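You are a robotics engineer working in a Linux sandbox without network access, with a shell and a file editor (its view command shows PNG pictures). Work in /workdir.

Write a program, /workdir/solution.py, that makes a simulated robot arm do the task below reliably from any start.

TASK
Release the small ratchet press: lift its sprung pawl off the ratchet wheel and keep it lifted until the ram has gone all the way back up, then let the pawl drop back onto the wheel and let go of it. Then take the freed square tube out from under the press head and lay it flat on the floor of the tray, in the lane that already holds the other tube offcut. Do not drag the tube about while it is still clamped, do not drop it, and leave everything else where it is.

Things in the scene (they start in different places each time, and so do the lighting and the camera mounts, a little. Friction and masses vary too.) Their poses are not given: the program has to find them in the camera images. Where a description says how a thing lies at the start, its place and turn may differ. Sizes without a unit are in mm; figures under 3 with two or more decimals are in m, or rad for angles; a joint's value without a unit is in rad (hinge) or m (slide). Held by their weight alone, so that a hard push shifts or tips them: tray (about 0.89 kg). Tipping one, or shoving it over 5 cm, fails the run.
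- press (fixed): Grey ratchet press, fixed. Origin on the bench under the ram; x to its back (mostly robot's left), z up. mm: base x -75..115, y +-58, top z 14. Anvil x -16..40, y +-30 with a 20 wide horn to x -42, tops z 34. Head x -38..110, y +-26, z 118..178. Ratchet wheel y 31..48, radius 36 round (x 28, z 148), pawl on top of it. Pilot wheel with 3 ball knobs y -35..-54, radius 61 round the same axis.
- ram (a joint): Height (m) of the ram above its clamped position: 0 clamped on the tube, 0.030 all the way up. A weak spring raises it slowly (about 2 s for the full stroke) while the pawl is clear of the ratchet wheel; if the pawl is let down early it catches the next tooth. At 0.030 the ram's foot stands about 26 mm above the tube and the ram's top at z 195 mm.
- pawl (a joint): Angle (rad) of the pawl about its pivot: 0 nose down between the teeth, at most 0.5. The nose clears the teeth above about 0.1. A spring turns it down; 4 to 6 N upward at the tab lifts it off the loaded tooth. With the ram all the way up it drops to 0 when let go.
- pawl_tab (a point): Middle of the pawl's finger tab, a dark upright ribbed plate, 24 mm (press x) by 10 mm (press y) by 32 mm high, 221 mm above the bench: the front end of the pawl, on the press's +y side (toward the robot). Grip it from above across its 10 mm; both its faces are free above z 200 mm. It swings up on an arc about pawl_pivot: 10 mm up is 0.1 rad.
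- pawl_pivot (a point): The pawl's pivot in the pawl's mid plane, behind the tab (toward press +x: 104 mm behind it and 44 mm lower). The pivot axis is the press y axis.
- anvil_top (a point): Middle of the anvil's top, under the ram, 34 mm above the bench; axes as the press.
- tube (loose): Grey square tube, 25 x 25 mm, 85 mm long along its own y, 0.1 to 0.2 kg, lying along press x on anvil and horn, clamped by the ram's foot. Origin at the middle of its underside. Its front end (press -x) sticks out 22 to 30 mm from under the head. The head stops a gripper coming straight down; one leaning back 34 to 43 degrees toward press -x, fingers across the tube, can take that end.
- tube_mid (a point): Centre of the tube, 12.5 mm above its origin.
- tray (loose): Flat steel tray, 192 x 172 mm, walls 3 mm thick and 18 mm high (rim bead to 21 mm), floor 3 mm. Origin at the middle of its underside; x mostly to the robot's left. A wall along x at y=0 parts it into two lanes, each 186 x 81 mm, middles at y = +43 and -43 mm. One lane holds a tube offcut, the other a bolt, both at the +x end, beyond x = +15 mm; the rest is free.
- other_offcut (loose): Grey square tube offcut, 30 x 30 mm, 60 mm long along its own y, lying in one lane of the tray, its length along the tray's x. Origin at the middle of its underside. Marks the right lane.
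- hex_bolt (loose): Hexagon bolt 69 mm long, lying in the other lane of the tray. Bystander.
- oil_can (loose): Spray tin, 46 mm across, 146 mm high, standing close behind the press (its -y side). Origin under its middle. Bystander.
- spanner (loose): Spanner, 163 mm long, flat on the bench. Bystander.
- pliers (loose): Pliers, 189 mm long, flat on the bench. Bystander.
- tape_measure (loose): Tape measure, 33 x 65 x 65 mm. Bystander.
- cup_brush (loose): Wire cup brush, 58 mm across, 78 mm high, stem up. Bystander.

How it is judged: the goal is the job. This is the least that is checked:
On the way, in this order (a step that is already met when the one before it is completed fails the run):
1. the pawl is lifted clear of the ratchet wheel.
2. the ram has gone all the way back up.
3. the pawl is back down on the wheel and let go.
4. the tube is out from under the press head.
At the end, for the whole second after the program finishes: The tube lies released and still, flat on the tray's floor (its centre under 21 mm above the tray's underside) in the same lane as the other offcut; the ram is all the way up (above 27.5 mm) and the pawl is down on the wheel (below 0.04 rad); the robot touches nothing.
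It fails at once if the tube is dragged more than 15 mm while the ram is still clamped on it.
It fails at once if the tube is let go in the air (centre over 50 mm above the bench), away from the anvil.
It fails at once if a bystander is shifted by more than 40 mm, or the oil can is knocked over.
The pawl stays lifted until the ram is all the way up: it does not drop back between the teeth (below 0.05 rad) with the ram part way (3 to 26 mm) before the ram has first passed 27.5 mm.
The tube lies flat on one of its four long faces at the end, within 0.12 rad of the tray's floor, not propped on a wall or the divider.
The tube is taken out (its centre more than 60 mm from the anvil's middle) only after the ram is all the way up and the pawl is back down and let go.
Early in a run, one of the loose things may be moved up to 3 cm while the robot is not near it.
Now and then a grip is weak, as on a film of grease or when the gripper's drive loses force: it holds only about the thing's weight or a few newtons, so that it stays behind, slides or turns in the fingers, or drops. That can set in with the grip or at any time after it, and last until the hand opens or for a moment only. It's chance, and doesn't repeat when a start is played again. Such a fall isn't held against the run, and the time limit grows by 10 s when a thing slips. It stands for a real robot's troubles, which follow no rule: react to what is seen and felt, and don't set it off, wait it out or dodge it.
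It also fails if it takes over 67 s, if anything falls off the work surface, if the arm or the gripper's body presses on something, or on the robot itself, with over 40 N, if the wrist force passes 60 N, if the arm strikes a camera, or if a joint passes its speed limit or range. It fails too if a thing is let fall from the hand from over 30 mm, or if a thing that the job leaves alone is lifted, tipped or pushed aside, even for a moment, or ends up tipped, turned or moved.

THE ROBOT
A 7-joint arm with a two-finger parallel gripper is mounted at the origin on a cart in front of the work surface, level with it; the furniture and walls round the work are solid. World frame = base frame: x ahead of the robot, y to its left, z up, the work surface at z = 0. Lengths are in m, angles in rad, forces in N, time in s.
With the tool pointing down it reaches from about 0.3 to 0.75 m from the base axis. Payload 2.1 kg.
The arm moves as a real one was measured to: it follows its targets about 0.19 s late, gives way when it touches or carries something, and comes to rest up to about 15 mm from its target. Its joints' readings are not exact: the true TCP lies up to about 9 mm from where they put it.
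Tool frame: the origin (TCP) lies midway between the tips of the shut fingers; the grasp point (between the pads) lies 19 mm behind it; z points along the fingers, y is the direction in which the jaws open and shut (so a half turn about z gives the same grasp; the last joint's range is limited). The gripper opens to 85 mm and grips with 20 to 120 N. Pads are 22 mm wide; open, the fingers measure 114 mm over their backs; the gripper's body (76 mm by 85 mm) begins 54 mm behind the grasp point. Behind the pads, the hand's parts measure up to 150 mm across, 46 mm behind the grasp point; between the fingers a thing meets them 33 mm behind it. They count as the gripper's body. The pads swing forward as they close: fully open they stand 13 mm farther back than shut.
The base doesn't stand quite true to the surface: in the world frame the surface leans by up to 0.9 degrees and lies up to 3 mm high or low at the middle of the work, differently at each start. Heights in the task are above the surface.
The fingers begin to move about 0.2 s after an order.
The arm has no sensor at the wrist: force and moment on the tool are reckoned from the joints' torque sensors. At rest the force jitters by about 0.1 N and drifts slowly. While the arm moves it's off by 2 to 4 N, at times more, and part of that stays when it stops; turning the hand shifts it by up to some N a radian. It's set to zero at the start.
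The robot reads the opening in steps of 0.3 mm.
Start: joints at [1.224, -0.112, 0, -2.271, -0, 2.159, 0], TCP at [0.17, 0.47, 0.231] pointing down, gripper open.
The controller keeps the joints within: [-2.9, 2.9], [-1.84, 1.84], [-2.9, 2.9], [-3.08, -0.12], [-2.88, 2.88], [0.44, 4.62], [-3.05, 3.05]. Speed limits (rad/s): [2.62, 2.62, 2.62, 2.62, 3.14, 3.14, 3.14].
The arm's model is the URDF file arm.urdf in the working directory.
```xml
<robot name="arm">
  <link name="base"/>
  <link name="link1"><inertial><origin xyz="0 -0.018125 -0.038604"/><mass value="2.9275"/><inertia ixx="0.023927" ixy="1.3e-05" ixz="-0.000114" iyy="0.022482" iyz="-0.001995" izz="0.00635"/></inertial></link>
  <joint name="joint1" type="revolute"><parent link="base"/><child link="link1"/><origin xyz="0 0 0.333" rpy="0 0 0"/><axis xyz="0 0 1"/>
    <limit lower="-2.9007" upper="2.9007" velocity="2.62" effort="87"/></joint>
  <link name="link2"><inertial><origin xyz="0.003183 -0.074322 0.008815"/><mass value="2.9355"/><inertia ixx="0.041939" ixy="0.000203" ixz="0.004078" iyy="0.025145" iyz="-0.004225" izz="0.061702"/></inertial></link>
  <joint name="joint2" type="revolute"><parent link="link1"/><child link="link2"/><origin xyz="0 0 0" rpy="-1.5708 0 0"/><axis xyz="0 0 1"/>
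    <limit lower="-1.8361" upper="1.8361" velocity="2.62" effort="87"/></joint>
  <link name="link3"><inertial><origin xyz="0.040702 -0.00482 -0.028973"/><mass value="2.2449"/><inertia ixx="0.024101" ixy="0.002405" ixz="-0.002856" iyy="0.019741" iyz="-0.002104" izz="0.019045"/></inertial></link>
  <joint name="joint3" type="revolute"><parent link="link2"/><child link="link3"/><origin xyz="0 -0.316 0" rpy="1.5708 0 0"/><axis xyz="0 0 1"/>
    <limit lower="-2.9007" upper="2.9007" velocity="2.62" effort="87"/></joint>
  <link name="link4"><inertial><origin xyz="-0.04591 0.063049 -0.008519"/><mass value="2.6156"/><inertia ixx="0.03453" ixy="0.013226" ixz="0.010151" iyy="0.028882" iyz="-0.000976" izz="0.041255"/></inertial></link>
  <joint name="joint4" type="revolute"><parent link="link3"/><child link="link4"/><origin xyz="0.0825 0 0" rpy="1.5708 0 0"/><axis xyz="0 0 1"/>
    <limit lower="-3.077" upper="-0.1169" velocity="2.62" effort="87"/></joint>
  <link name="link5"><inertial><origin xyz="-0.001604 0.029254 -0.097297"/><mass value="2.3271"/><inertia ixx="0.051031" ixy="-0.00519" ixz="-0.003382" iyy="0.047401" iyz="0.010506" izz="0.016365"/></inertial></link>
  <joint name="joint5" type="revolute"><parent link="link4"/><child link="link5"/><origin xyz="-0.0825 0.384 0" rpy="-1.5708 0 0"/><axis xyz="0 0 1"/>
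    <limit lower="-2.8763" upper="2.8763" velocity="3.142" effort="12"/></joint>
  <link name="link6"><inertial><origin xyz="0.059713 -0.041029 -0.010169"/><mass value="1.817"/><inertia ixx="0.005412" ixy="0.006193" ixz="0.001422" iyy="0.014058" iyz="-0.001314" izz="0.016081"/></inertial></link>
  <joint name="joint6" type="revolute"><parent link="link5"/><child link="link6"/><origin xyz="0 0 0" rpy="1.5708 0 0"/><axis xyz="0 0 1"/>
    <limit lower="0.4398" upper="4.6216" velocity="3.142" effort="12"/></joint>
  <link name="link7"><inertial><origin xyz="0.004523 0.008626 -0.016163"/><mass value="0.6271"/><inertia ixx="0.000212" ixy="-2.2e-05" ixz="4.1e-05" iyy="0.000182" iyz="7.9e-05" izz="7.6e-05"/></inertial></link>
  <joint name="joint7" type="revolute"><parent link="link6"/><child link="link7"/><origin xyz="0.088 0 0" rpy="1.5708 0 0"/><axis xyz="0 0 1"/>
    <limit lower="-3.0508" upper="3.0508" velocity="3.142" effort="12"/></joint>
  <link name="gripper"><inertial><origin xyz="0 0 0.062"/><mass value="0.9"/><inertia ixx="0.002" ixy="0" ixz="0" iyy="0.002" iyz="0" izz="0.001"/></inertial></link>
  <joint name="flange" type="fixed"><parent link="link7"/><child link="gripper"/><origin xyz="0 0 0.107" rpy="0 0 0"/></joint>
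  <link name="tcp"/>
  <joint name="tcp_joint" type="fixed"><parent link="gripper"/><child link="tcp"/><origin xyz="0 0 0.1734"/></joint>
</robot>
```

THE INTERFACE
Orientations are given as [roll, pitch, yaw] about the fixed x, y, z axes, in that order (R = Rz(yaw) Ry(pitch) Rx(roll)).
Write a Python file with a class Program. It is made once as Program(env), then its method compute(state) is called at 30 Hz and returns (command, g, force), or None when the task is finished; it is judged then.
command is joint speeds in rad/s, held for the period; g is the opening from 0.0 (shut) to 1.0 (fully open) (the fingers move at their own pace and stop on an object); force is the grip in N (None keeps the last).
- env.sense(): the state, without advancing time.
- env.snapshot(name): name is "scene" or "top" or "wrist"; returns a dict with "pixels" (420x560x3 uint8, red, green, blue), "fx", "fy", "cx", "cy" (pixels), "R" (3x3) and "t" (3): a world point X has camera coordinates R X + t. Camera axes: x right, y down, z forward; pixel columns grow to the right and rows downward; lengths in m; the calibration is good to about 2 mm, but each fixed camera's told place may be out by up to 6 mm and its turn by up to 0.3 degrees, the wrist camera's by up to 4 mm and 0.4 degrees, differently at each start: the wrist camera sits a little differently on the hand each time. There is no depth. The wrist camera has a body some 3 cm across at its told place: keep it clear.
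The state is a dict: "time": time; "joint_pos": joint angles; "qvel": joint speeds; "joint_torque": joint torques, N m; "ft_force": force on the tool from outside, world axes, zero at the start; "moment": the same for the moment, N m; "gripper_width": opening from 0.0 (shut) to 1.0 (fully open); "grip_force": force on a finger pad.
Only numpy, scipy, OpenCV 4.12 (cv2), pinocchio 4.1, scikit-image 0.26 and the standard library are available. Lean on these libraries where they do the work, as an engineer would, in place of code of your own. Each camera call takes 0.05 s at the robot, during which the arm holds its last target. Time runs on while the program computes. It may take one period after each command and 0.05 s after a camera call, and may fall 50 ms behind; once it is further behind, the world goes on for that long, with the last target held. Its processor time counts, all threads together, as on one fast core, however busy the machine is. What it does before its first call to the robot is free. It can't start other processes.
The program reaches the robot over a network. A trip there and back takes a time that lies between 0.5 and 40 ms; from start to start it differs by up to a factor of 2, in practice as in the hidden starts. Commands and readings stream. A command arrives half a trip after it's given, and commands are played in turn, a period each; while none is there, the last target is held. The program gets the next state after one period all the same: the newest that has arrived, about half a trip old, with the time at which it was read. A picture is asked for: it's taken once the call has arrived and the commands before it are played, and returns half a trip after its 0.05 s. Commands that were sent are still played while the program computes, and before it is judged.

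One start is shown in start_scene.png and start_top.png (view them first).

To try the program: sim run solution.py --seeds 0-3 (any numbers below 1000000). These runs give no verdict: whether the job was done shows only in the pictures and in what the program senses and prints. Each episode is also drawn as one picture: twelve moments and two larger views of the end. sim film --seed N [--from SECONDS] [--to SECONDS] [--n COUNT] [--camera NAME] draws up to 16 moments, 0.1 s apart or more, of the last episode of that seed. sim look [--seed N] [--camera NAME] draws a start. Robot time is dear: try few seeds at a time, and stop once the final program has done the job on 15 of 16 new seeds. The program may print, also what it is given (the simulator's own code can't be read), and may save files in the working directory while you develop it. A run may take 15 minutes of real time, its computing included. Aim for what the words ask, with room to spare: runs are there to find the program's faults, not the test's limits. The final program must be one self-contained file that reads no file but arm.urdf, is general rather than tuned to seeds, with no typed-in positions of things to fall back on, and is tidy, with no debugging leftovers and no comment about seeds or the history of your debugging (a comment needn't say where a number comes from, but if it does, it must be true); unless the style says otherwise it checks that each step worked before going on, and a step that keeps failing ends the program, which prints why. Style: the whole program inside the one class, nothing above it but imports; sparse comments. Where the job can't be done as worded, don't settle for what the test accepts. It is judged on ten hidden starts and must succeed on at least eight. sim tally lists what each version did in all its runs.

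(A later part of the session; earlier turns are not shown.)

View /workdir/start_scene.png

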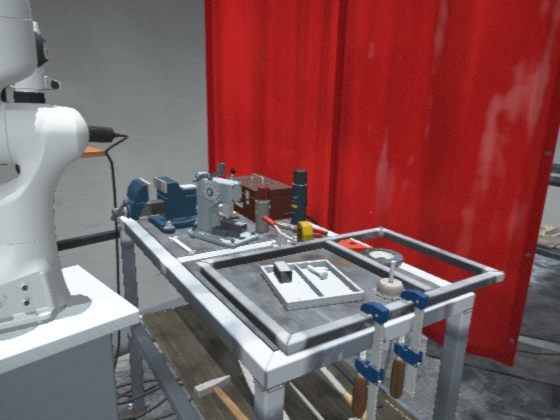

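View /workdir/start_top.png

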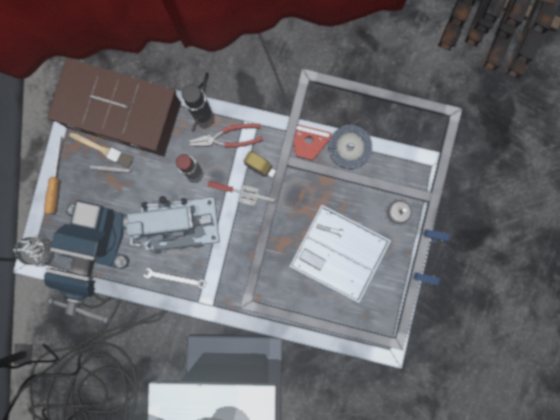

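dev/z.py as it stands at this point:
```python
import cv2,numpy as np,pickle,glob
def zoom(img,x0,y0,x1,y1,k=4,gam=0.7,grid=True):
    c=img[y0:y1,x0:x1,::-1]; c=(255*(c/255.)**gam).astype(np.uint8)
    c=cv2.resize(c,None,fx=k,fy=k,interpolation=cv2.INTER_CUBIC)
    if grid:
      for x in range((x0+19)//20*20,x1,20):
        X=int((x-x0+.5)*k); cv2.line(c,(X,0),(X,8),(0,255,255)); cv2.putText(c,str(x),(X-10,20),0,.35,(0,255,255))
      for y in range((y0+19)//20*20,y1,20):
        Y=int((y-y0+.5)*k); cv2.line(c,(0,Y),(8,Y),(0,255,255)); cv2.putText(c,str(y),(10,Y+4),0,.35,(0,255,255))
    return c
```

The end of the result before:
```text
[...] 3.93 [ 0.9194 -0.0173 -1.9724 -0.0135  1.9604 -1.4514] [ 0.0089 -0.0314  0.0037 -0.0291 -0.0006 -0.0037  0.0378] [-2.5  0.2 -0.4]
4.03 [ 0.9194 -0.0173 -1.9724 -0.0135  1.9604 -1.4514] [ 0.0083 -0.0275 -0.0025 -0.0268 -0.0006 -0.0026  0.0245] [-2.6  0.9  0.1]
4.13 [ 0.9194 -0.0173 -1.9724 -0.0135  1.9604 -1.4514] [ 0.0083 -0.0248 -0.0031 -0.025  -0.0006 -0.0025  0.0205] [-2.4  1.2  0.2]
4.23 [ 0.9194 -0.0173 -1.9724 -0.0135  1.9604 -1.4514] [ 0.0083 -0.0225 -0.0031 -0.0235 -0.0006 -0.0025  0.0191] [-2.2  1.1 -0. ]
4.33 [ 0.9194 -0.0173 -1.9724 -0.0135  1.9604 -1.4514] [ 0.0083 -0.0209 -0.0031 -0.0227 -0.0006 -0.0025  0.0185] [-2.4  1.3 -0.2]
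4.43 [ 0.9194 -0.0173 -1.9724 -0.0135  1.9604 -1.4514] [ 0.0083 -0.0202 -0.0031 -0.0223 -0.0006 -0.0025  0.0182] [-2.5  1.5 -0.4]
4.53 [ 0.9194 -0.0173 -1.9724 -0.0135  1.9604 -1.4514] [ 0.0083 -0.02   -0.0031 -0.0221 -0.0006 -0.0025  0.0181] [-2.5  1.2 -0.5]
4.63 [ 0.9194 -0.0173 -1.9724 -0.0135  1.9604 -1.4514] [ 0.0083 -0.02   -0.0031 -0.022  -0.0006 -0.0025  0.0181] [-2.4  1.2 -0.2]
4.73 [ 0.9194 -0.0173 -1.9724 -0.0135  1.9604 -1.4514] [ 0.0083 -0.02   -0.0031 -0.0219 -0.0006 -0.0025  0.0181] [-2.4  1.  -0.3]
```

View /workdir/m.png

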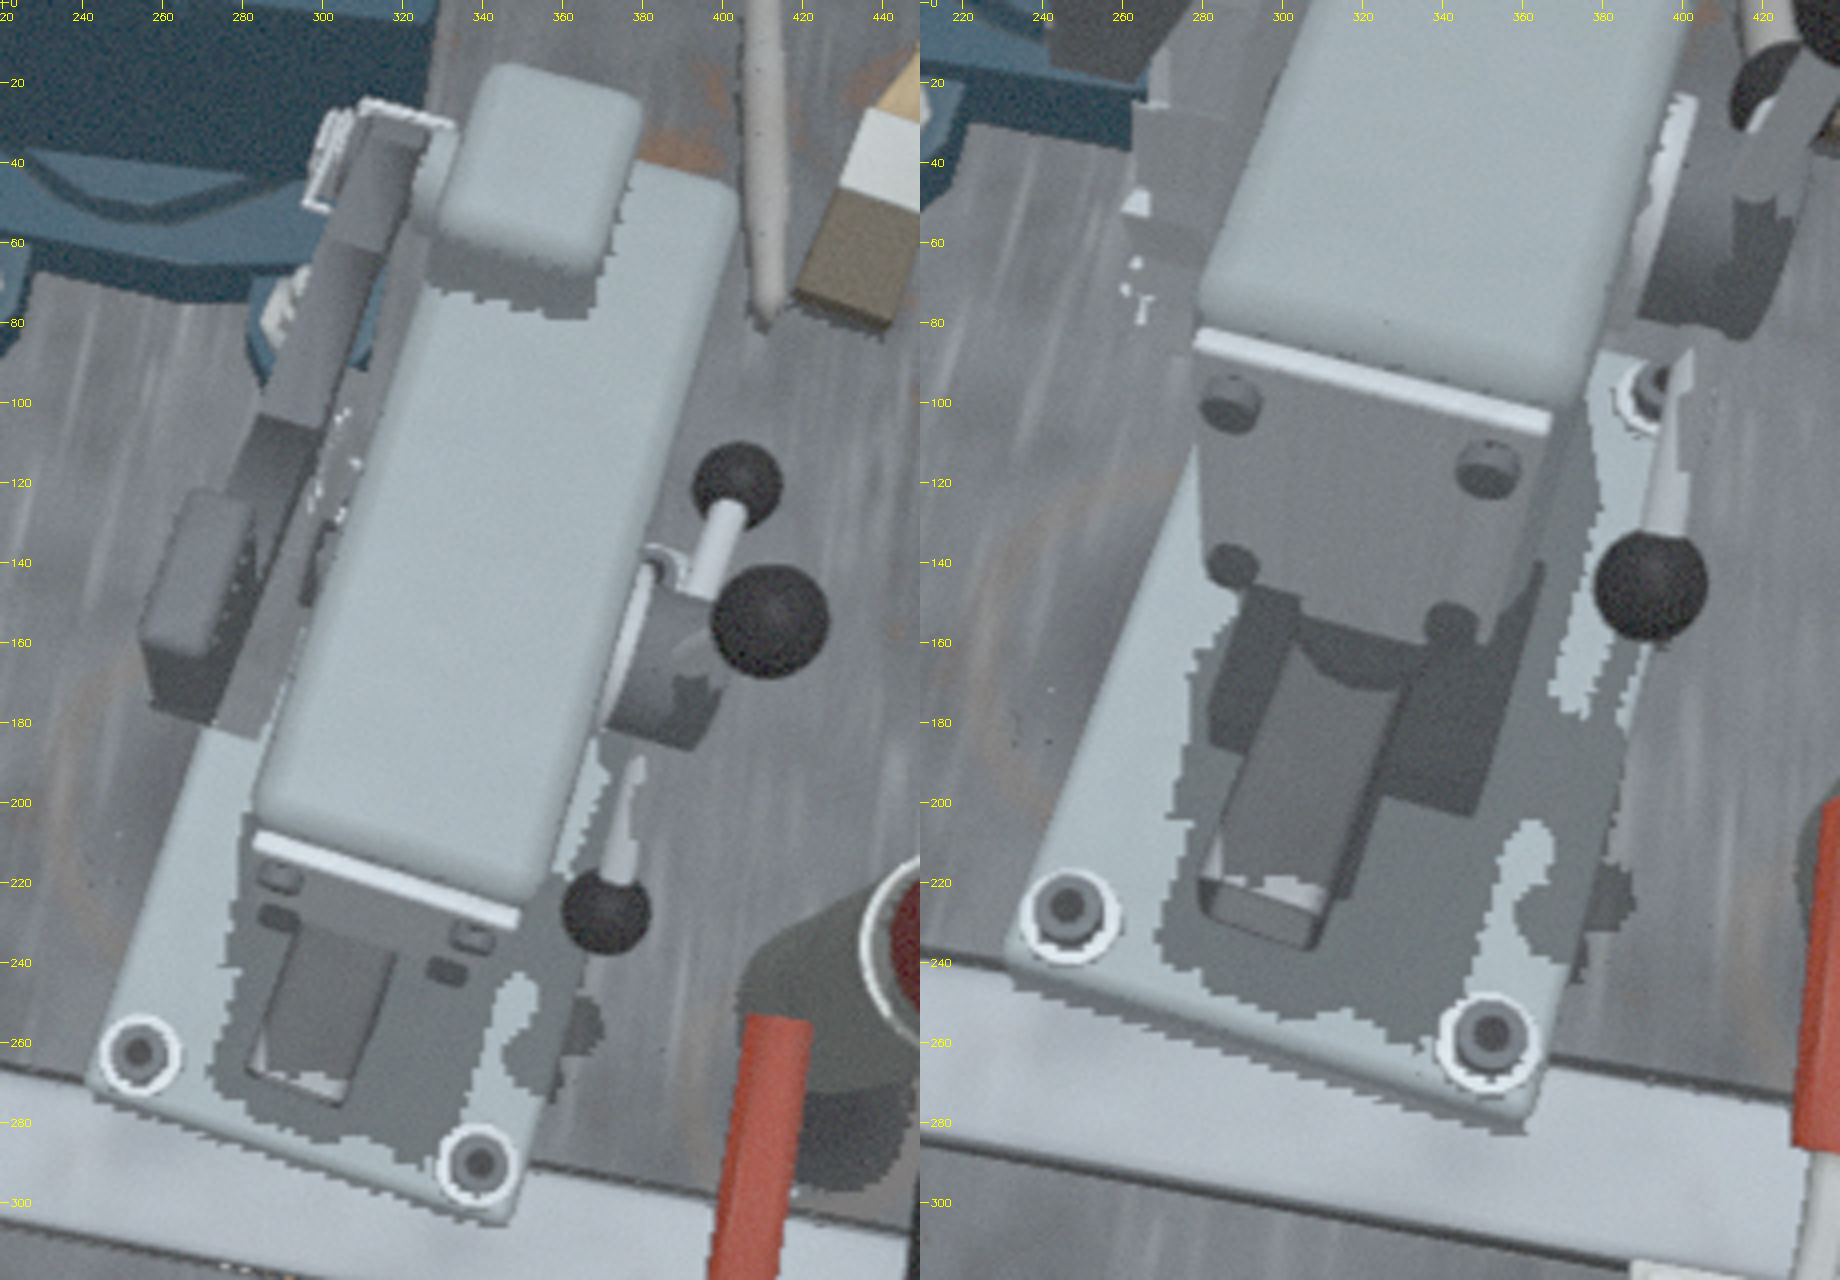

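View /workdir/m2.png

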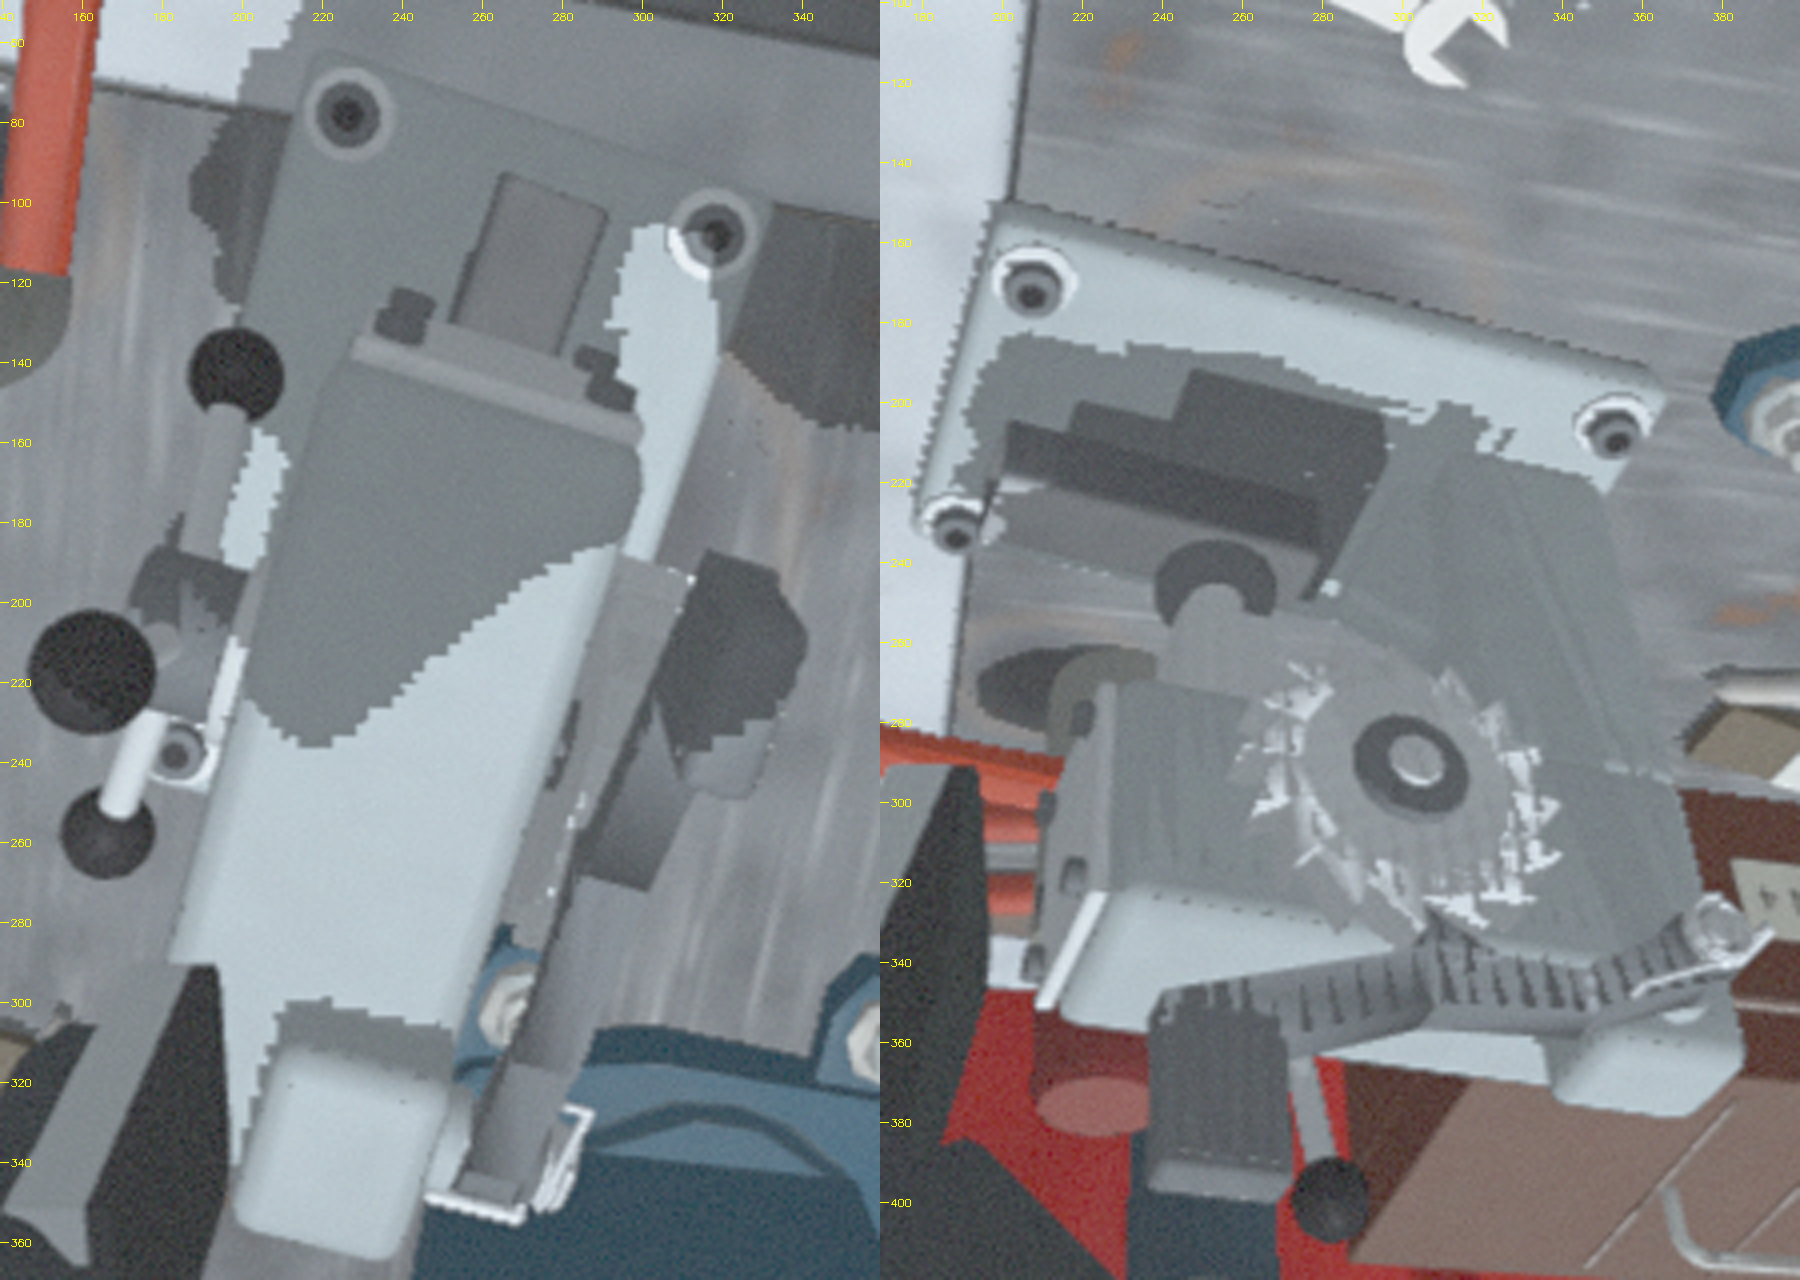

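```bash
cd /workdir; python3 -c "
import sys; sys.path.insert(0,'dev')
from z import *
o,l=pickle.load(open(glob.glob('data/p1*')[0],'rb'))
cv2.imwrite('m.png',np.hstack([zoom(o[4]['pixels'],170,100,440,420),zoom(o[5]['pixels'],240,20,460,340)]))
cv2.imwrite('m2.png',np.hstack([zoom(o[8]['pixels'],330,100,560,420),zoom(o[9]['pixels'],160,100,390,420)]))
"
```

View /workdir/m.png

View /workdir/m2.png

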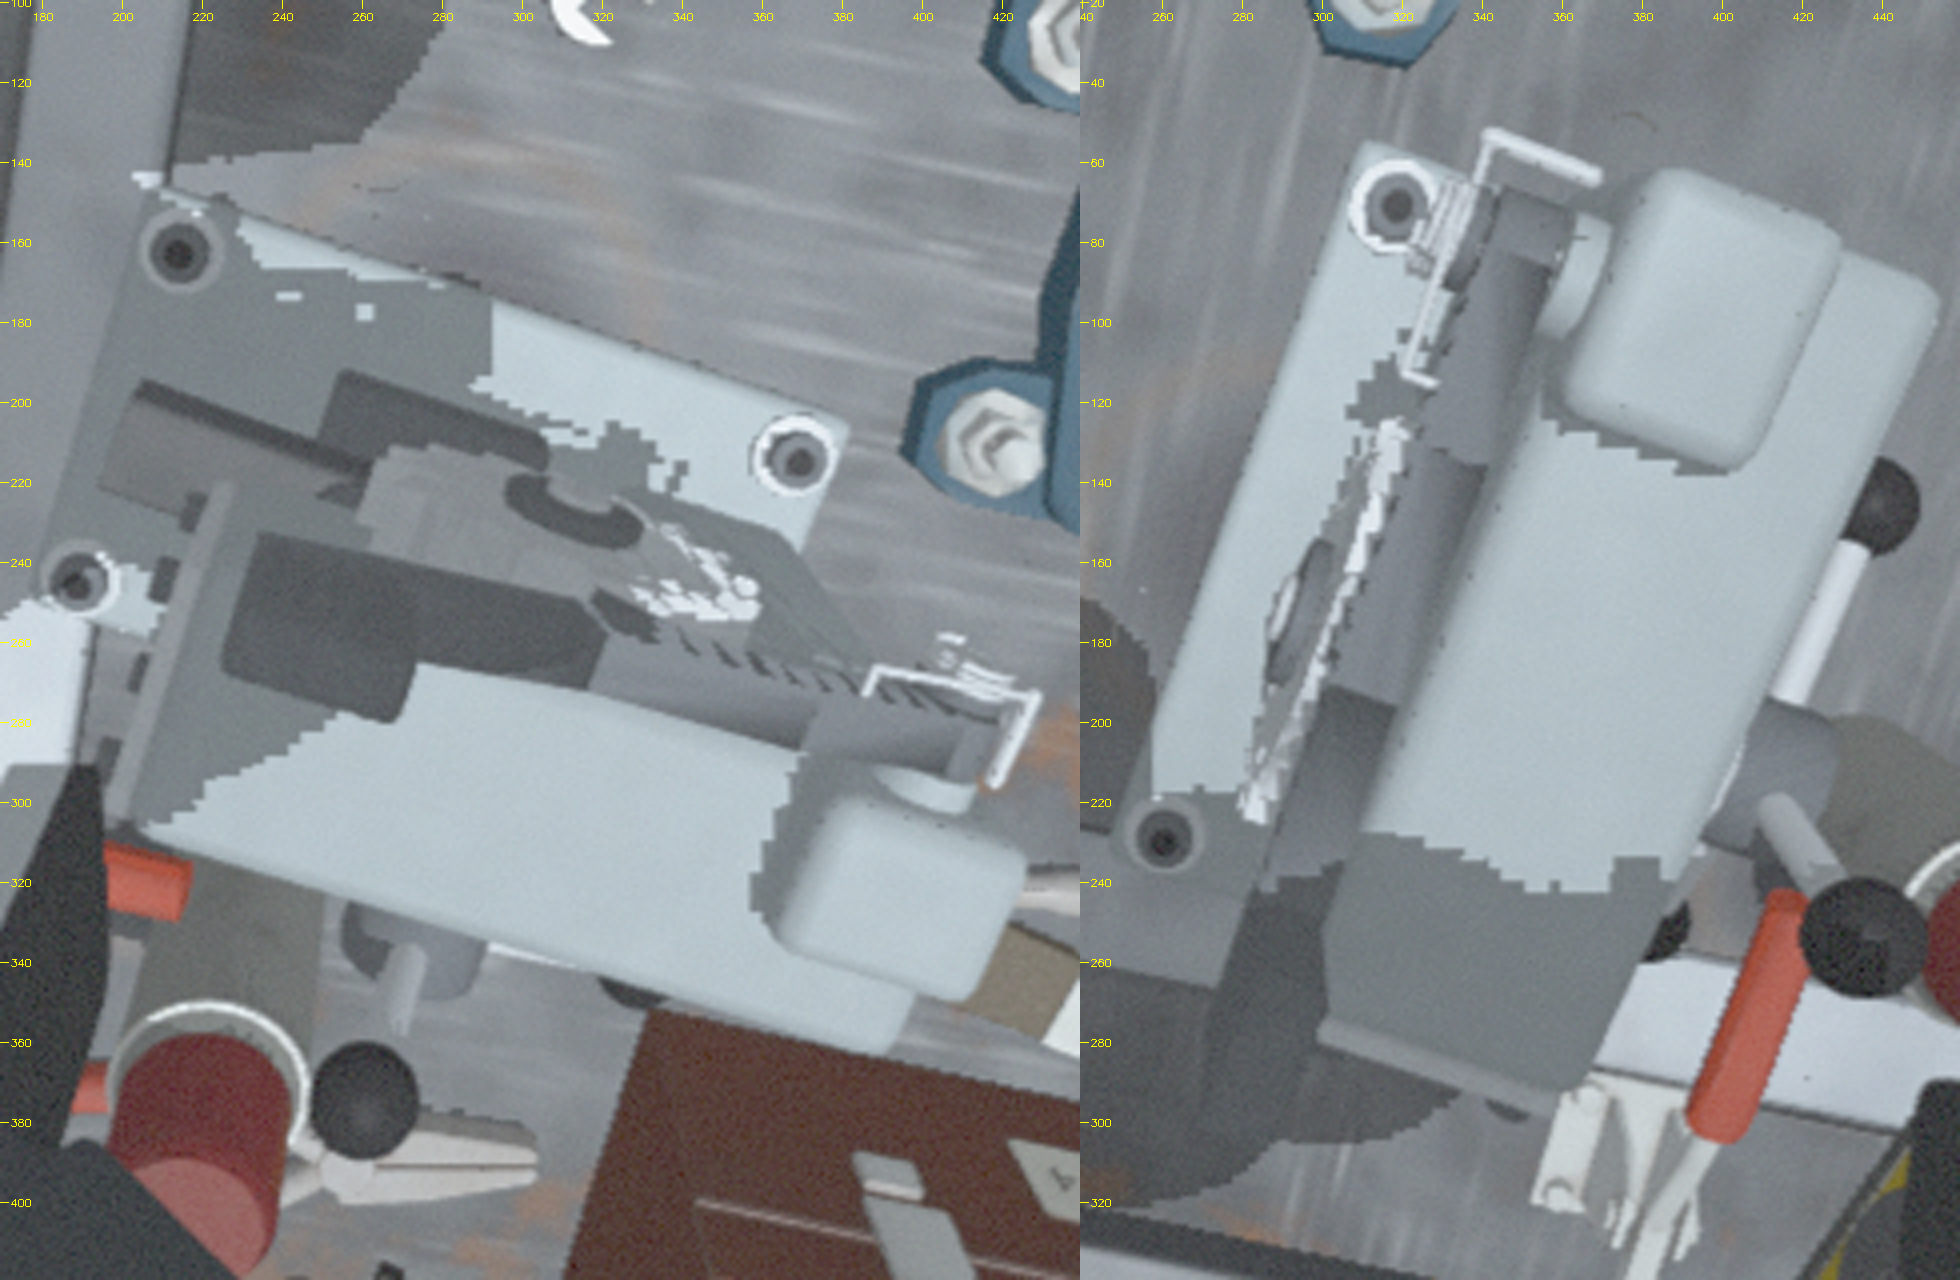

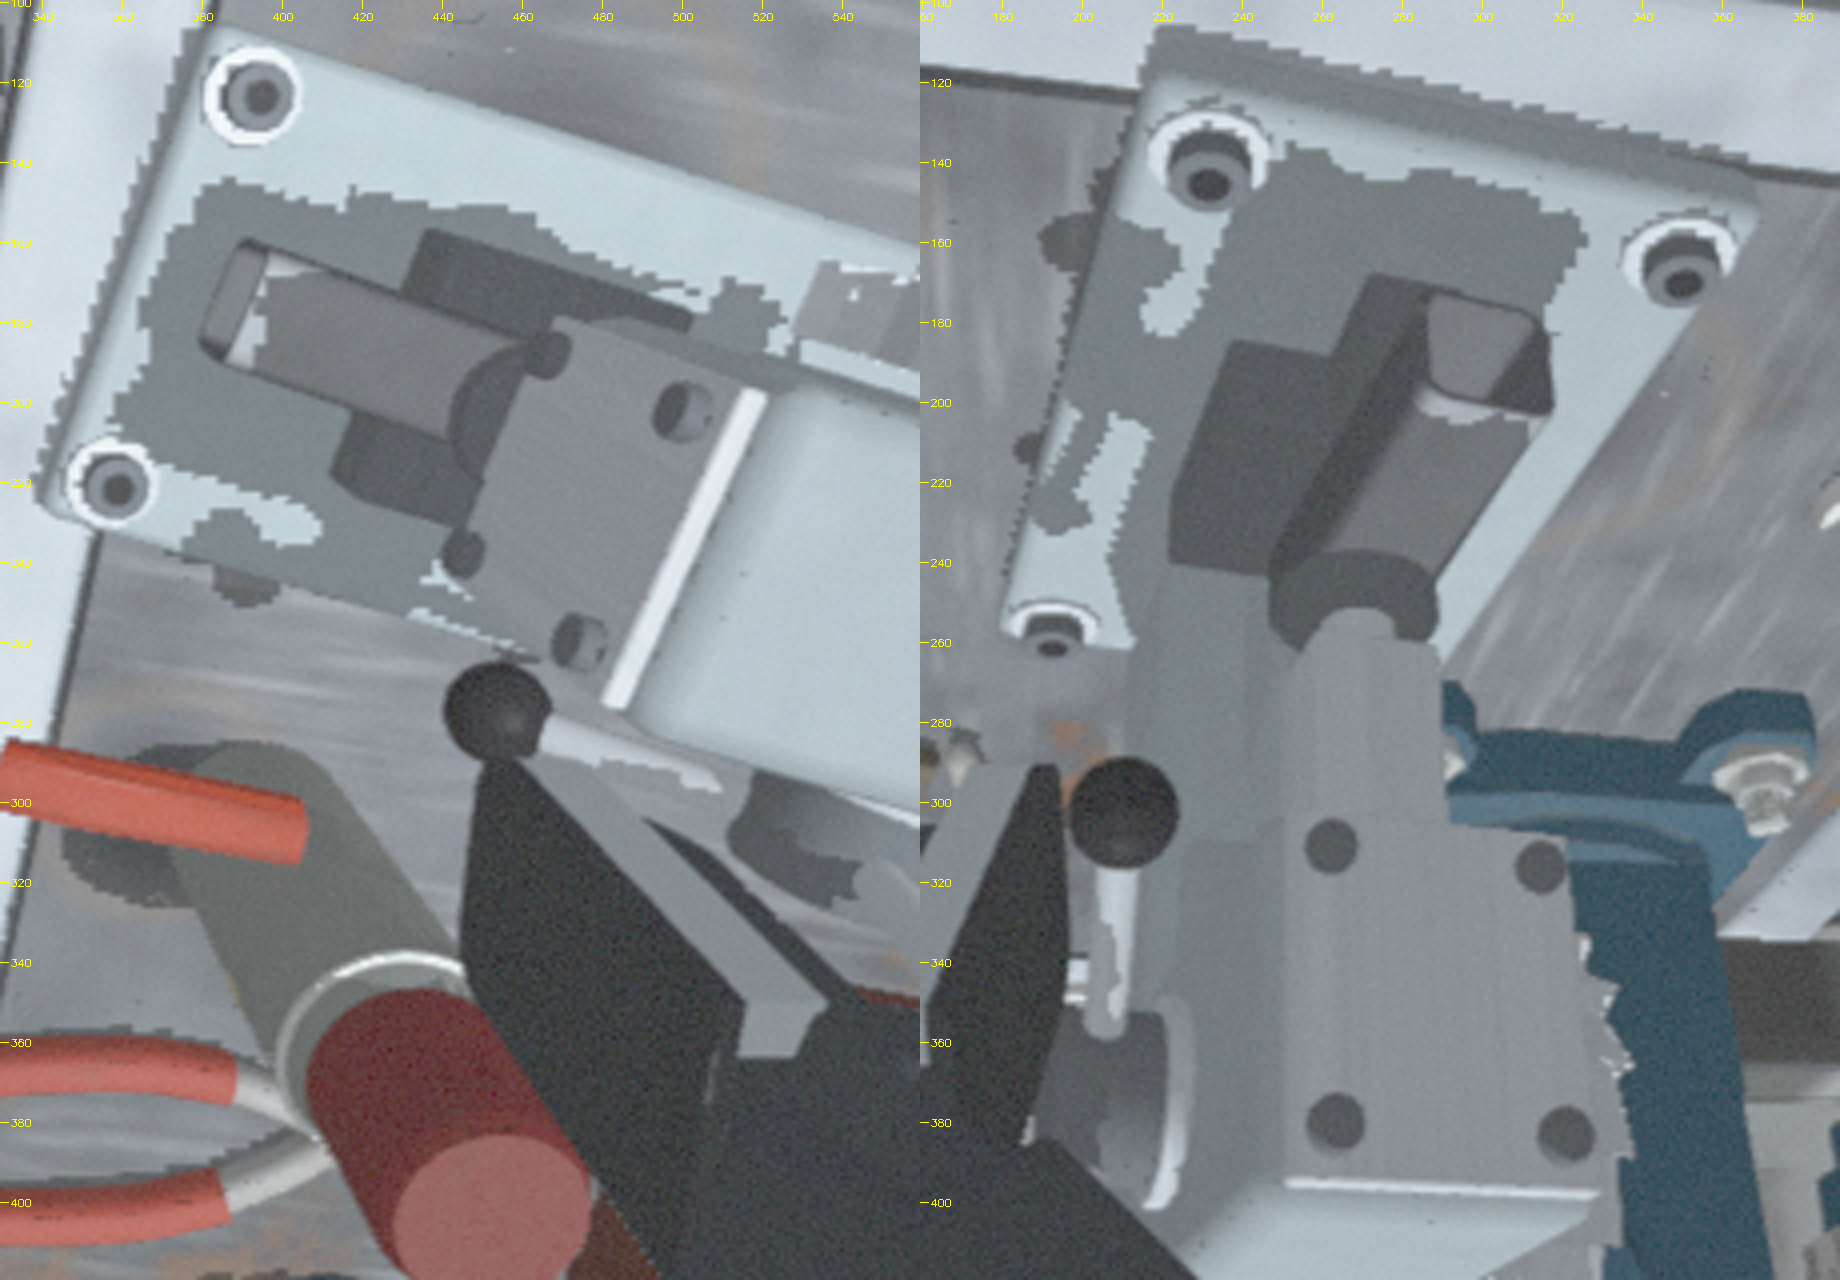

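```bash
cd /workdir; cat > dev/ba.py <<'E'
import sys; sys.path.insert(0,'dev')
from z import *
from scipy.optimize import least_squares
from scipy.spatial.transform import Rotation as Rot
import pinocchio as pin
np.set_printoptions(precision=2,suppress=True,linewidth=200)
o,l=pickle.load(open(sorted(glob.glob('data/p1*'))[0],'rb'))
V={6:((220,0,0),dict(FP=(139,1053),FM=(480,1164),K1=(606,912),K2=(770,621),K3=(737,485),SP=(255,840),SM=(520,920),tab=(198,572),TP=(279,878),TM=(472,937),LP=(278,917),LM=(447,971),blk=(540,165))),
7:((210,0,920),dict(FP=(1067,906),FM=(1491,1034),K1=(1650,585),SP=(1197,337),SM=(1551,424),TP=(1230,404),TM=(1488,468),LP=(1233,566),LM=(1451,625),UP=(1203,876),UM=(1328,905))),
3:((140,50,0),dict(FM=(348,116),FP=(716,236),BM=(175,756),K1=(236,375),K2=(92,671),K3=(107,832),SM=(353,347),SP=(641,437),UM=(503,172),UP=(609,210),blk=(342,1155))),
10:((170,100,880),dict(FP=(1032,296),FM=(955,538),BP=(1615,441),K2=(1330,1199),SP=(1097,893),SM=(1043,1008),tab=(1220,1180),piv=(1718,925),hub=(1416,760))),
4:((170,100,0),dict(FP=(179,255),FM=(76,586),BP=(799,463),K2=(364,1099),SP=(225,485),piv=(952,640),blk=(900,900))),
5:((240,20,1080),dict(BP=(1397,206),FP=(1163,843),K2=(1864,937),K3=(1870,506),SP=(1320,1027),SM=(1560,1108),blk=(1703,318))),
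8:((330,100,0),dict(FP=(261,98),FM=(118,490),K1=(497,712),SP=(756,391),SM=(613,708),TP=(682,411),TM=(580,642),LP=(547,355),LM=(463,553),UP=(270,248),UM=(222,363))),
9:((160,100,920),dict(FM=(1208,184),FP=(1682,283),BM=(1052,649),K1=(1124,812),LM=(1331,846),LP=(1540,866),TM=(1336,1121),TP=(1566,1134),SM=(1286,1183),SP=(1598,1195),UM=(1428,392),UP=(1553,412)))}
obs=[(v,n,np.array([b[0]+(p[0]-b[2])/4-.5,b[1]+p[1]/4-.5])) for v,(b,d) in V.items() for n,p in d.items()]
names=sorted({n for _,n,_ in obs}-{'hub'}); obs=[x for x in obs if x[1] in names]
m=pin.buildModelFromUrdf('arm.urdf'); d=m.createData(); f=m.getFrameId('tcp')
def fk(q): pin.framesForwardKinematics(m,d,q); return d.oMf[f].homogeneous.copy()
def H(x): T=np.eye(4); T[:3,:3]=Rot.from_rotvec(x[3:]).as_matrix(); T[:3,3]=x[:3]; return T
def cam(c): C=np.eye(4); C[:3,:3]=c['R']; C[:3,3]=c['t']; return np.linalg.inv(C)
E=np.linalg.inv(o[3]['T'])@cam(o[3])
for v in V: print((np.linalg.inv(o[v]['T'])@cam(o[v]))[:3,3]*1e3)
for mode in ('none','he','he+q','free'):
  def res(x):
    P=x[:3*len(names)].reshape(-1,3); y=x[3*len(names):]
    he=y[:6]*(mode!='none'); dq=y[6:13]*(mode in('he+q','free')); pv=y[13:19+6*7].reshape(-1,6)*(mode=='free')
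    C={v:np.linalg.inv(fk(o[v]['q']+dq)@H(pv[i])@E@H(he)) for i,v in enumerate(V)}
    r=[]
    for v,n,u in obs:
        X=C[v][:3,:3]@P[names.index(n)]+C[v][:3,3]; c=o[v]
        r+=list((X[:2]/X[2]*c['fx']+[c['cx'],c['cy']]-u)/(0.4 if n[0] in 'FBK' else 1))
    return np.r_[r,y[:3]/.003,y[3:6]/.005,y[6:13]/.005,(y[13:].reshape(-1,6)/[.001,.001,.001,.003,.003,.003]).ravel()]
  x0=np.r_[np.tile([.55,.08,.1],len(names)),np.zeros(13+48)]
  s=least_squares(res,x0,loss='soft_l1',x_scale=.01)
  y=s.x[3*len(names):]
  print(mode,'rms',np.sqrt(np.mean(s.fun[:2*len(obs)]**2)),'he',y[:6]*1e3,'dq',y[6:13]*1e3)
  if mode=='free': print(y[13:].reshape(-1,6)*1e3)
  P=dict(zip(names,s.x[:3*len(names)].reshape(-1,3)))
  ex=P['BP']+P['BM']-P['FP']-P['FM']; ex/=np.linalg.norm(ex); ey=P['BP']+P['FP']-P['BM']-P['FM']; ey-=ex*(ex@ey); ey/=np.linalg.norm(ey)
  R=np.c_[ex,ey,np.cross(ex,ey)]; c=(P['BP']+P['BM']+P['FP']+P['FM'])/4
  print(c*1e3,np.degrees(Rot.from_matrix(R).as_euler('xyz')))
  if mode in('he+q','free'):
    for n in names: print(n,R.T@(P[n]-c)*1e3+[20,0,22])
pickle.dump((R,c,{v:fk(o[v]['q']+y[6:13])@H(y[13:].reshape(-1,6)[i])@E@H(y[:6]) for i,v in enumerate(V)}),open('data/ba.pk','wb'))
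E
python3 dev/ba.py
```

```text
[ -71.38   13.02 -142.86]
[ -71.38   13.02 -142.86]
[ -71.39   13.03 -142.86]
[ -71.38   13.03 -142.86]
[ -71.38   13.03 -142.86]
[ -71.38   13.02 -142.86]
[ -71.38   13.03 -142.86]
[ -71.39   13.02 -142.87]
none rms 10.98272560501439 he [0. 0. 0. 0. 0. 0.] dq [0. 0. 0. 0. 0. 0. 0.]
[576.71  73.12  29.35] [ 2.34 -0.74 71.71]
he rms 7.11944760695436 he [  1.76  -0.13   3.95  14.31 -10.8   74.49] dq [0. 0. 0. 0. 0. 0. 0.]
[577.19  70.22  23.61] [ 0.94  1.68 67.65]
he+q rms 4.515092257470222 he [-1.78 -1.97  0.95  2.27  0.92 21.56] dq [ 0.    7.36  3.25 -4.39 18.58 -4.56  7.53]
[572.71  78.59  23.38] [ 0.01 -0.32 69.78]
BM [102.16 -45.07  22.2 ]
BP [102.25  45.07  21.8 ]
FM [-62.24 -45.1   21.8 ]
FP [-62.17  45.1   22.2 ]
K1 [-12.63 -45.02 115.6 ]
K2 [ 20.04 -45.43 199.9 ]
K3 [ 77.03 -45.3  129.59]
LM [-36.1  -17.42 128.53]
LP [-35.96  16.58 128.54]
SM [-31.95 -23.58 175.13]
SP [-32.16  22.19 175.33]
TM [-35.84 -17.51 168.25]
TP [-36.11  16.6  168.57]
UM [-61.22  -7.5   58.83]
UP [-60.29  16.17  57.28]
blk [ 92.47  10.53 190.59]
piv [ 87.41  51.65 180.64]
tab [-12.45  36.02 236.26]
free rms 4.4796644837476585 he [-1.82 -1.74  0.61  3.3   0.86 20.97] dq [ 0.    5.49  1.54 -4.97 17.2  -3.87  7.54]
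[[-0.37  0.03 -0.07  0.09  0.75 -0.07]
 [-0.01 -0.27  0.12  0.33  0.42 -0.75]
 [ 0.32 -0.51 -0.33 -0.72 -0.03  0.24]
 [-0.02  0.38  0.54  0.69 -0.76  0.85]
 [ 0.07 -0.03 -0.65  0.26 -1.43 -0.57]
 [ 0.23  0.25  0.28  0.06 -0.08  0.6 ]
 [-0.09  0.05 -0.08 -0.19  0.33  0.45]
 [-0.29  0.25  0.26  0.53 -0.08  0.8 ]]
[573.16  77.68  23.32] [ 0.45 -0.32 69.74]
BM [102.75 -45.21  21.9 ]
BP [102.15  45.21  22.1 ]
FM [-62.46 -45.21  22.1 ]
FP [-62.44  45.21  21.9 ]
K1 [-12.63 -44.27 116.06]
K2 [ 19.71 -43.66 201.55]
K3 [ 76.66 -44.17 131.33]
LM [-36.18 -16.48 128.81]
LP [-36.03  17.62 128.51]
SM [-32.17 -22.21 175.81]
SP [-32.38  23.64 175.62]
TM [-35.93 -16.22 168.66]
TP [-36.18  17.99 168.67]
UM [-61.42  -7.12  58.82]
UP [-60.44  16.6   57.03]
blk [ 91.96  12.16 192.1 ]
piv [ 87.54  52.81 180.67]
tab [-12.73  38.09 236.67]
```

```bash
cd /workdir; cat >> dev/ba.py <<'E'
for (v,n,u),r in zip(obs,s.fun[:2*len(obs)].reshape(-1,2)): print(v,n,u,r*(0.4 if n[0] in 'FBK' else 1))
E
python3 dev/ba.py | tail -78
```

```text
6 K1 [371.  227.5] [-0.04 -0.07]
6 K2 [412.   154.75] [-0.07 -0.21]
6 K3 [403.75 120.75] [0.17 0.13]
6 SP [283.25 209.5 ] [ 0.03 -0.33]
6 SM [349.5 229.5] [-0.19 -0.06]
6 tab [269.  142.5] [-0.07  0.52]
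6 TP [289.25 219.  ] [ 0.2  -0.02]
6 TM [337.5  233.75] [0.14 0.  ]
6 LP [289.   228.75] [0.22 0.15]
6 LM [331.25 242.25] [0.08 0.1 ]
6 blk [354.5   40.75] [-0.04 -0.06]
7 FP [246.25 226.  ] [0.2  0.01]
7 FM [352.25 258.  ] [ 0.16 -0.13]
7 K1 [392.   145.75] [-0.15  0.01]
7 SP [278.75  83.75] [ 0.12 -0.22]
7 SM [367.25 105.5 ] [ 0.12 -0.38]
7 TP [287.  100.5] [0.22 0.1 ]
7 TM [351.5 116.5] [0.08 0.12]
7 LP [287.75 141.  ] [0.1  0.06]
7 LM [342.25 155.75] [ 0.09 -0.07]
7 UP [280.25 218.5 ] [-1.08  0.2 ]
7 UM [311.5  225.75] [-2.04  2.36]
3 FM [226.5  78.5] [ 0.03 -0.29]
3 FP [318.5 108.5] [-0.07  0.05]
3 BM [183.25 238.5 ] [-0.05 -0.  ]
3 K1 [198.5  143.25] [ 0.09 -0.02]
3 K2 [162.5  217.25] [0.12 0.1 ]
3 K3 [166.25 257.5 ] [-0.03  0.19]
3 SM [227.75 136.25] [-0.21 -0.35]
3 SP [299.75 158.75] [ 0.06 -0.56]
3 UM [265.25  92.5 ] [0.33 0.33]
3 UP [291.75 102.  ] [-0.28  0.56]
3 blk [225.   338.25] [-0.33 -0.11]
10 FP [207.5 173.5] [-0.22 -0.01]
10 FM [188.25 234.  ] [0.22 0.2 ]
10 BP [353.25 209.75] [ 0.3  -0.04]
10 K2 [282.   399.25] [-20.76  -0.26]
10 SP [223.75 322.75] [0.87 0.02]
10 SM [210.25 351.5 ] [0.53 0.49]
10 tab [254.5 394.5] [0.65 0.21]
10 piv [379.   330.75] [-1.03 -0.05]
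4 FP [214.25 163.25] [-0.05 -0.13]
4 FM [188.5 246. ] [ 0.2  -0.11]
4 BP [369.25 215.25] [-0.11  0.05]
4 K2 [260.5  374.25] [-0.01  0.02]
4 SP [225.75 220.75] [-7.83 20.25]
4 piv [407.5 259.5] [ 0.68 -0.04]
4 blk [394.5 324.5] [ 0.49 -0.26]
5 BP [318.75  71.  ] [0.  0.1]
5 FP [260.25 230.25] [ 0.13 -0.17]
5 K2 [435.5  253.75] [0.27 0.04]
5 K3 [437. 146.] [-0.19  0.01]
5 SP [299.5  276.25] [-4.35 -0.75]
5 SM [359.5 296.5] [-0.28  0.17]
5 blk [395.25  99.  ] [-0.01  0.33]
8 FP [394.75 124.  ] [ 0.04 -0.04]
8 FM [359. 222.] [-0.1  -0.12]
8 K1 [453.75 277.5 ] [-0.03  0.13]
8 SP [518.5  197.25] [-0.02 -0.19]
8 SM [482.75 276.5 ] [-0.11 -0.08]
8 TP [500.   202.25] [ 0.09 -0.14]
8 TM [474.5 260. ] [ 0.1  -0.18]
8 LP [466.25 188.25] [ 0.16 -0.25]
8 LM [445.25 237.75] [ 0.04 -0.06]
8 UP [397.  161.5] [-0.26  0.98]
8 UM [385.   190.25] [0.52 0.64]
9 FM [231.5 145.5] [ 0.06 -0.04]
9 FP [350.   170.25] [0.06 0.07]
9 BM [192.5  261.75] [ 0.05 -0.01]
9 K1 [210.5 302.5] [-0.16  0.01]
9 LM [262.25 311.  ] [ 0.1  -0.04]
9 LP [314.5 316. ] [0.02 0.03]
9 TM [263.5  379.75] [0.02 0.07]
9 TP [321. 383.] [0.25 0.02]
9 SM [251.   395.25] [ 0.04 -0.4 ]
9 SP [329.   398.25] [-0.1  -0.19]
9 UM [286.5 197.5] [-0.82  0.19]
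9 UP [317.75 202.5 ] [0.16 0.02]
```

```bash
cd /workdir; sed -i "s/^names=sorted/obs=[x for x in obs if (x[0],x[1]) not in ((10,'K2'),(4,'SP'),(5,'SP'),(7,'UM'))]\nnames=sorted/; s/+\[20,0,22\]/+[20,0,21]/" dev/ba.py; sed -i '$d' dev/ba.py; python3 dev/ba.py | tail -56
cat > dev/idn.py <<'E'
import sys; sys.path.insert(0,'dev')
from z import *
import pinocchio as pin
from scipy.optimize import least_squares
from scipy.signal import savgol_filter
np.set_printoptions(precision=3,suppress=True,linewidth=200)
o,l=pickle.load(open(sorted(glob.glob('data/p1*'))[0],'rb'))
m=pin.buildModelFromUrdf('arm.urdf'); d=m.createData(); f=m.getFrameId('tcp')
t=np.array([s['time'] for s,_ in l]); q=np.array([s['joint_pos'] for s,_ in l]); v=np.array([s['qvel'] for s,_ in l]); qc=np.array([x for _,x in l]); tau=np.array([s['joint_torque'] for s,_ in l])
print(np.unique(np.round(np.diff(t),3),return_counts=True))
a=np.gradient(v,t,axis=0)
dyn=np.array([pin.rnea(m,d,q[i],v[i],a[i])-pin.computeGeneralizedGravity(m,d,q[i]) for i in range(len(t))])
for name,tcp in (('flange','gripper'),('tcp','tcp')):
 J=np.array([pin.computeFrameJacobian(m,d,x,m.getFrameId(tcp),pin.LOCAL_WORLD_ALIGNED) for x in q])
 for dl in (0.017,0.033,0.05,0.067,0.083):
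  e=np.array([np.interp(t-dl,t,qc[:,j]) for j in range(7)]).T-q
  A=[];b=[]
  for i in range(len(t)):
    Jp,Jr=J[i,:3],J[i,3:]
    row=np.hstack([np.diag(e[i]),np.c_[Jp.T@Jp@e[i],Jr.T@Jr@e[i]],-np.diag(v[i]),-np.c_[Jp.T@Jp@v[i],Jr.T@Jr@v[i]],-np.diag(np.sign(v[i])),-np.diag(a[i])])
    for j in range(7):
        if abs(v[i,j])>0.03: A.append(row[j]); b.append(dyn[i,j])
  A=np.array(A);b=np.array(b)
  # fix scale: joint 1 stiffness 40
  x,*_=np.linalg.lstsq(A[:,np.r_[1:A.shape[1]]],b-40*A[:,0],rcond=None); x=np.r_[40,x]
  print(name,dl,np.std(A@x-b)); print(' Kq',x[:7],'Kx',x[7:9],'\n D',x[9:16],x[16:18],'\n fr',x[18:25],'arm',x[25:])
E
python3 dev/idn.py
```

```text
[ -71.38   13.03 -142.86]
[ -71.38   13.02 -142.86]
[ -71.38   13.03 -142.86]
[ -71.39   13.02 -142.87]
none rms 9.150806224481574 he [0. 0. 0. 0. 0. 0.] dq [0. 0. 0. 0. 0. 0. 0.]
[576.71  73.12  29.35] [ 2.34 -0.74 71.71]
he rms 5.309029513831492 he [  1.84  -1.47   3.35  10.21 -11.18  69.62] dq [0. 0. 0. 0. 0. 0. 0.]
[577.33  70.23  24.21] [ 1.01  1.5  68.04]
he+q rms 0.36217365317892736 he [-1.68 -2.01  0.79  2.18  0.67 21.37] dq [ 0.    5.3   2.92 -3.11 18.12 -5.27  8.03]
[573.58  78.67  25.  ] [-0.02 -0.45 69.77]
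BM [102.14 -45.09  21.13]
BP [102.31  45.09  20.87]
FM [-62.27 -45.11  20.87]
FP [-62.18  45.11  21.13]
K1 [-12.63 -44.91 114.72]
K2 [ 20.16 -45.41 198.43]
K3 [ 77.15 -45.24 128.39]
LM [-36.06 -17.31 127.62]
LP [-35.93  16.7  127.58]
SM [-31.86 -23.42 174.27]
SP [-32.27  22.3  174.63]
TM [-35.77 -17.35 167.37]
TP [-36.04  16.76 167.64]
UM [-61.64  -7.23  57.89]
UP [-60.28  16.23  56.23]
blk [ 92.65  10.65 189.36]
piv [ 87.5   51.9  179.76]
tab [-12.21  36.23 235.41]
free rms 0.2869634843492166 he [-1.66 -1.87  0.68  2.54  0.7  20.93] dq [-0.    3.22  1.61 -4.51 16.05 -4.82  7.94]
[[-0.16 -0.08  0.14  0.5   0.11  0.75]
 [-0.01 -0.35  0.26  0.58  0.03 -0.56]
 [ 0.14 -0.33 -0.32 -0.44 -0.13  0.43]
 [-0.06  0.27  0.09  0.44 -0.57 -0.29]
 [-0.29 -0.03 -0.47 -0.31 -0.3  -0.22]
 [ 0.22  0.24  0.46 -0.27  0.17 -0.21]
 [ 0.05  0.07 -0.21  0.01 -0.05  0.71]
 [-0.06  0.37  0.16  0.46  0.18  1.  ]]
[573.33  77.5   25.44] [ 0.17 -0.37 69.77]
BM [102.35 -45.13  21.  ]
BP [102.08  45.13  21.  ]
FM [-62.27 -45.09  21.  ]
FP [-62.17  45.09  21.  ]
K1 [-12.64 -44.54 114.72]
K2 [ 19.88 -44.55 198.89]
K3 [ 76.77 -44.7  129.02]
LM [-36.06 -16.88 127.48]
LP [-35.91  17.12 127.31]
SM [-31.98 -22.79 174.25]
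SP [-32.35  22.91 174.4 ]
TM [-35.82 -16.77 167.23]
TP [-36.07  17.33 167.37]
UM [-61.66  -7.04  57.75]
UP [-60.23  16.4   56.  ]
blk [ 92.16  11.38 189.87]
piv [ 87.49  52.46 179.46]
tab [-12.39  37.08 235.18]
(array([0.033, 0.092, 0.1  , 0.2  ]), array([955,   8,   4,   1]))
flange 0.017 0.37829608472200327
 Kq [40.     0.796  7.766 -6.603  0.869  0.907 -0.179] Kx [132.119   0.871] 
 D [ 7.345  1.125  1.903 -1.477  0.205 -0.402  0.074] [22.641  0.05 ] 
 fr [0.946 0.024 0.168 0.08  0.037 0.058 0.006] arm [ 0.207 -0.703 -0.431 -0.452 -0.039 -0.052  0.007]
flange 0.033 0.37709190934109765
 Kq [40.     1.157  9.583 -5.46   1.714  1.083 -0.371] Kx [142.974   1.279] 
 D [ 6.843  1.284  2.119 -1.044  0.329 -0.43   0.036] [22.679  0.125] 
 fr [0.94  0.027 0.183 0.119 0.07  0.069 0.008] arm [ 0.079 -0.687 -0.447 -0.417 -0.028 -0.048  0.006]
flange 0.05 0.3762261039004303
 Kq [40.     1.586 11.387 -3.993  2.888  1.331 -0.673] Kx [154.323   1.845] 
 D [ 6.293  1.457  2.262 -0.552  0.473 -0.455 -0.017] [22.269  0.219] 
 fr [0.936 0.032 0.198 0.165 0.115 0.083 0.01 ] arm [-0.047 -0.674 -0.474 -0.385 -0.017 -0.045  0.005]
flange 0.067 0.3763892777735952
 Kq [40.     2.114 13.182 -2.156  4.341  1.64  -1.091] Kx [165.504   2.551] 
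 D [ 5.754  1.646  2.343 -0.016  0.616 -0.478 -0.084] [21.474  0.322] 
 fr [0.931 0.037 0.213 0.217 0.171 0.1   0.013] arm [-0.183 -0.667 -0.519 -0.358 -0.01  -0.041  0.003]
flange 0.083 0.37665604897618093
 Kq [40.     2.639 14.657 -0.234  5.882  2.027 -1.597] Kx [174.683   3.348] 
 D [ 5.234  1.812  2.332  0.477  0.723 -0.491 -0.153] [20.156  0.42 ] 
 fr [0.926 0.042 0.226 0.266 0.231 0.12  0.016] arm [-0.3   -0.666 -0.563 -0.34  -0.007 -0.037 -0.   ]
tcp 0.017 0.40724800496479685
 Kq [ 40.      3.524   1.077 -11.651   6.649   1.928   0.082] Kx [87.629  0.272] 
 D [ 7.181  1.363  0.731 -2.873  1.411 -0.829  0.101] [14.511 -0.046] 
 fr [ 0.889  0.034  0.08  -0.062  0.243  0.186  0.003] arm [-0.242 -0.769 -0.694 -0.627  0.032 -0.035  0.004]
tcp 0.033 0.4071609446728957
 Kq [ 40.      4.009   2.86  -11.006   8.016   2.119  -0.082] Kx [92.444  0.605] 
 D [ 6.663  1.462  1.036 -2.515  1.547 -0.855  0.063] [14.16   0.025] 
 fr [ 0.882  0.038  0.093 -0.039  0.295  0.196  0.004] arm [-0.368 -0.765 -0.687 -0.588  0.033 -0.032  0.004]
tcp 0.05 0.40708542441904194
 Kq [ 40.      4.509   4.624 -10.065   9.66    2.442  -0.342] Kx [97.313  1.069] 
 D [ 6.095  1.548  1.277 -2.085  1.669 -0.868  0.011] [13.539  0.112] 
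 fr [ 0.877  0.043  0.107 -0.012  0.358  0.211  0.006] arm [-0.49  -0.763 -0.69  -0.548  0.03  -0.028  0.003]
tcp 0.067 0.40756625623649384
 Kq [40.     5.047  6.435 -8.753 11.487  2.817 -0.7  ] Kx [101.51    1.652] 
 D [ 5.534  1.63   1.464 -1.597  1.761 -0.873 -0.052] [12.657  0.207] 
 fr [0.871 0.047 0.121 0.021 0.429 0.226 0.008] arm [-0.615 -0.766 -0.706 -0.508  0.021 -0.025  0.002]
tcp 0.083 0.40764400490850444
 Kq [40.     5.502  7.903 -7.3   13.25   3.33  -1.126] Kx [104.886   2.302] 
 D [ 4.991  1.679  1.549 -1.125  1.789 -0.861 -0.117] [11.587  0.297] 
 fr [0.866 0.051 0.132 0.055 0.498 0.245 0.011] arm [-0.717 -0.773 -0.726 -0.475  0.008 -0.021 -0.001]
```

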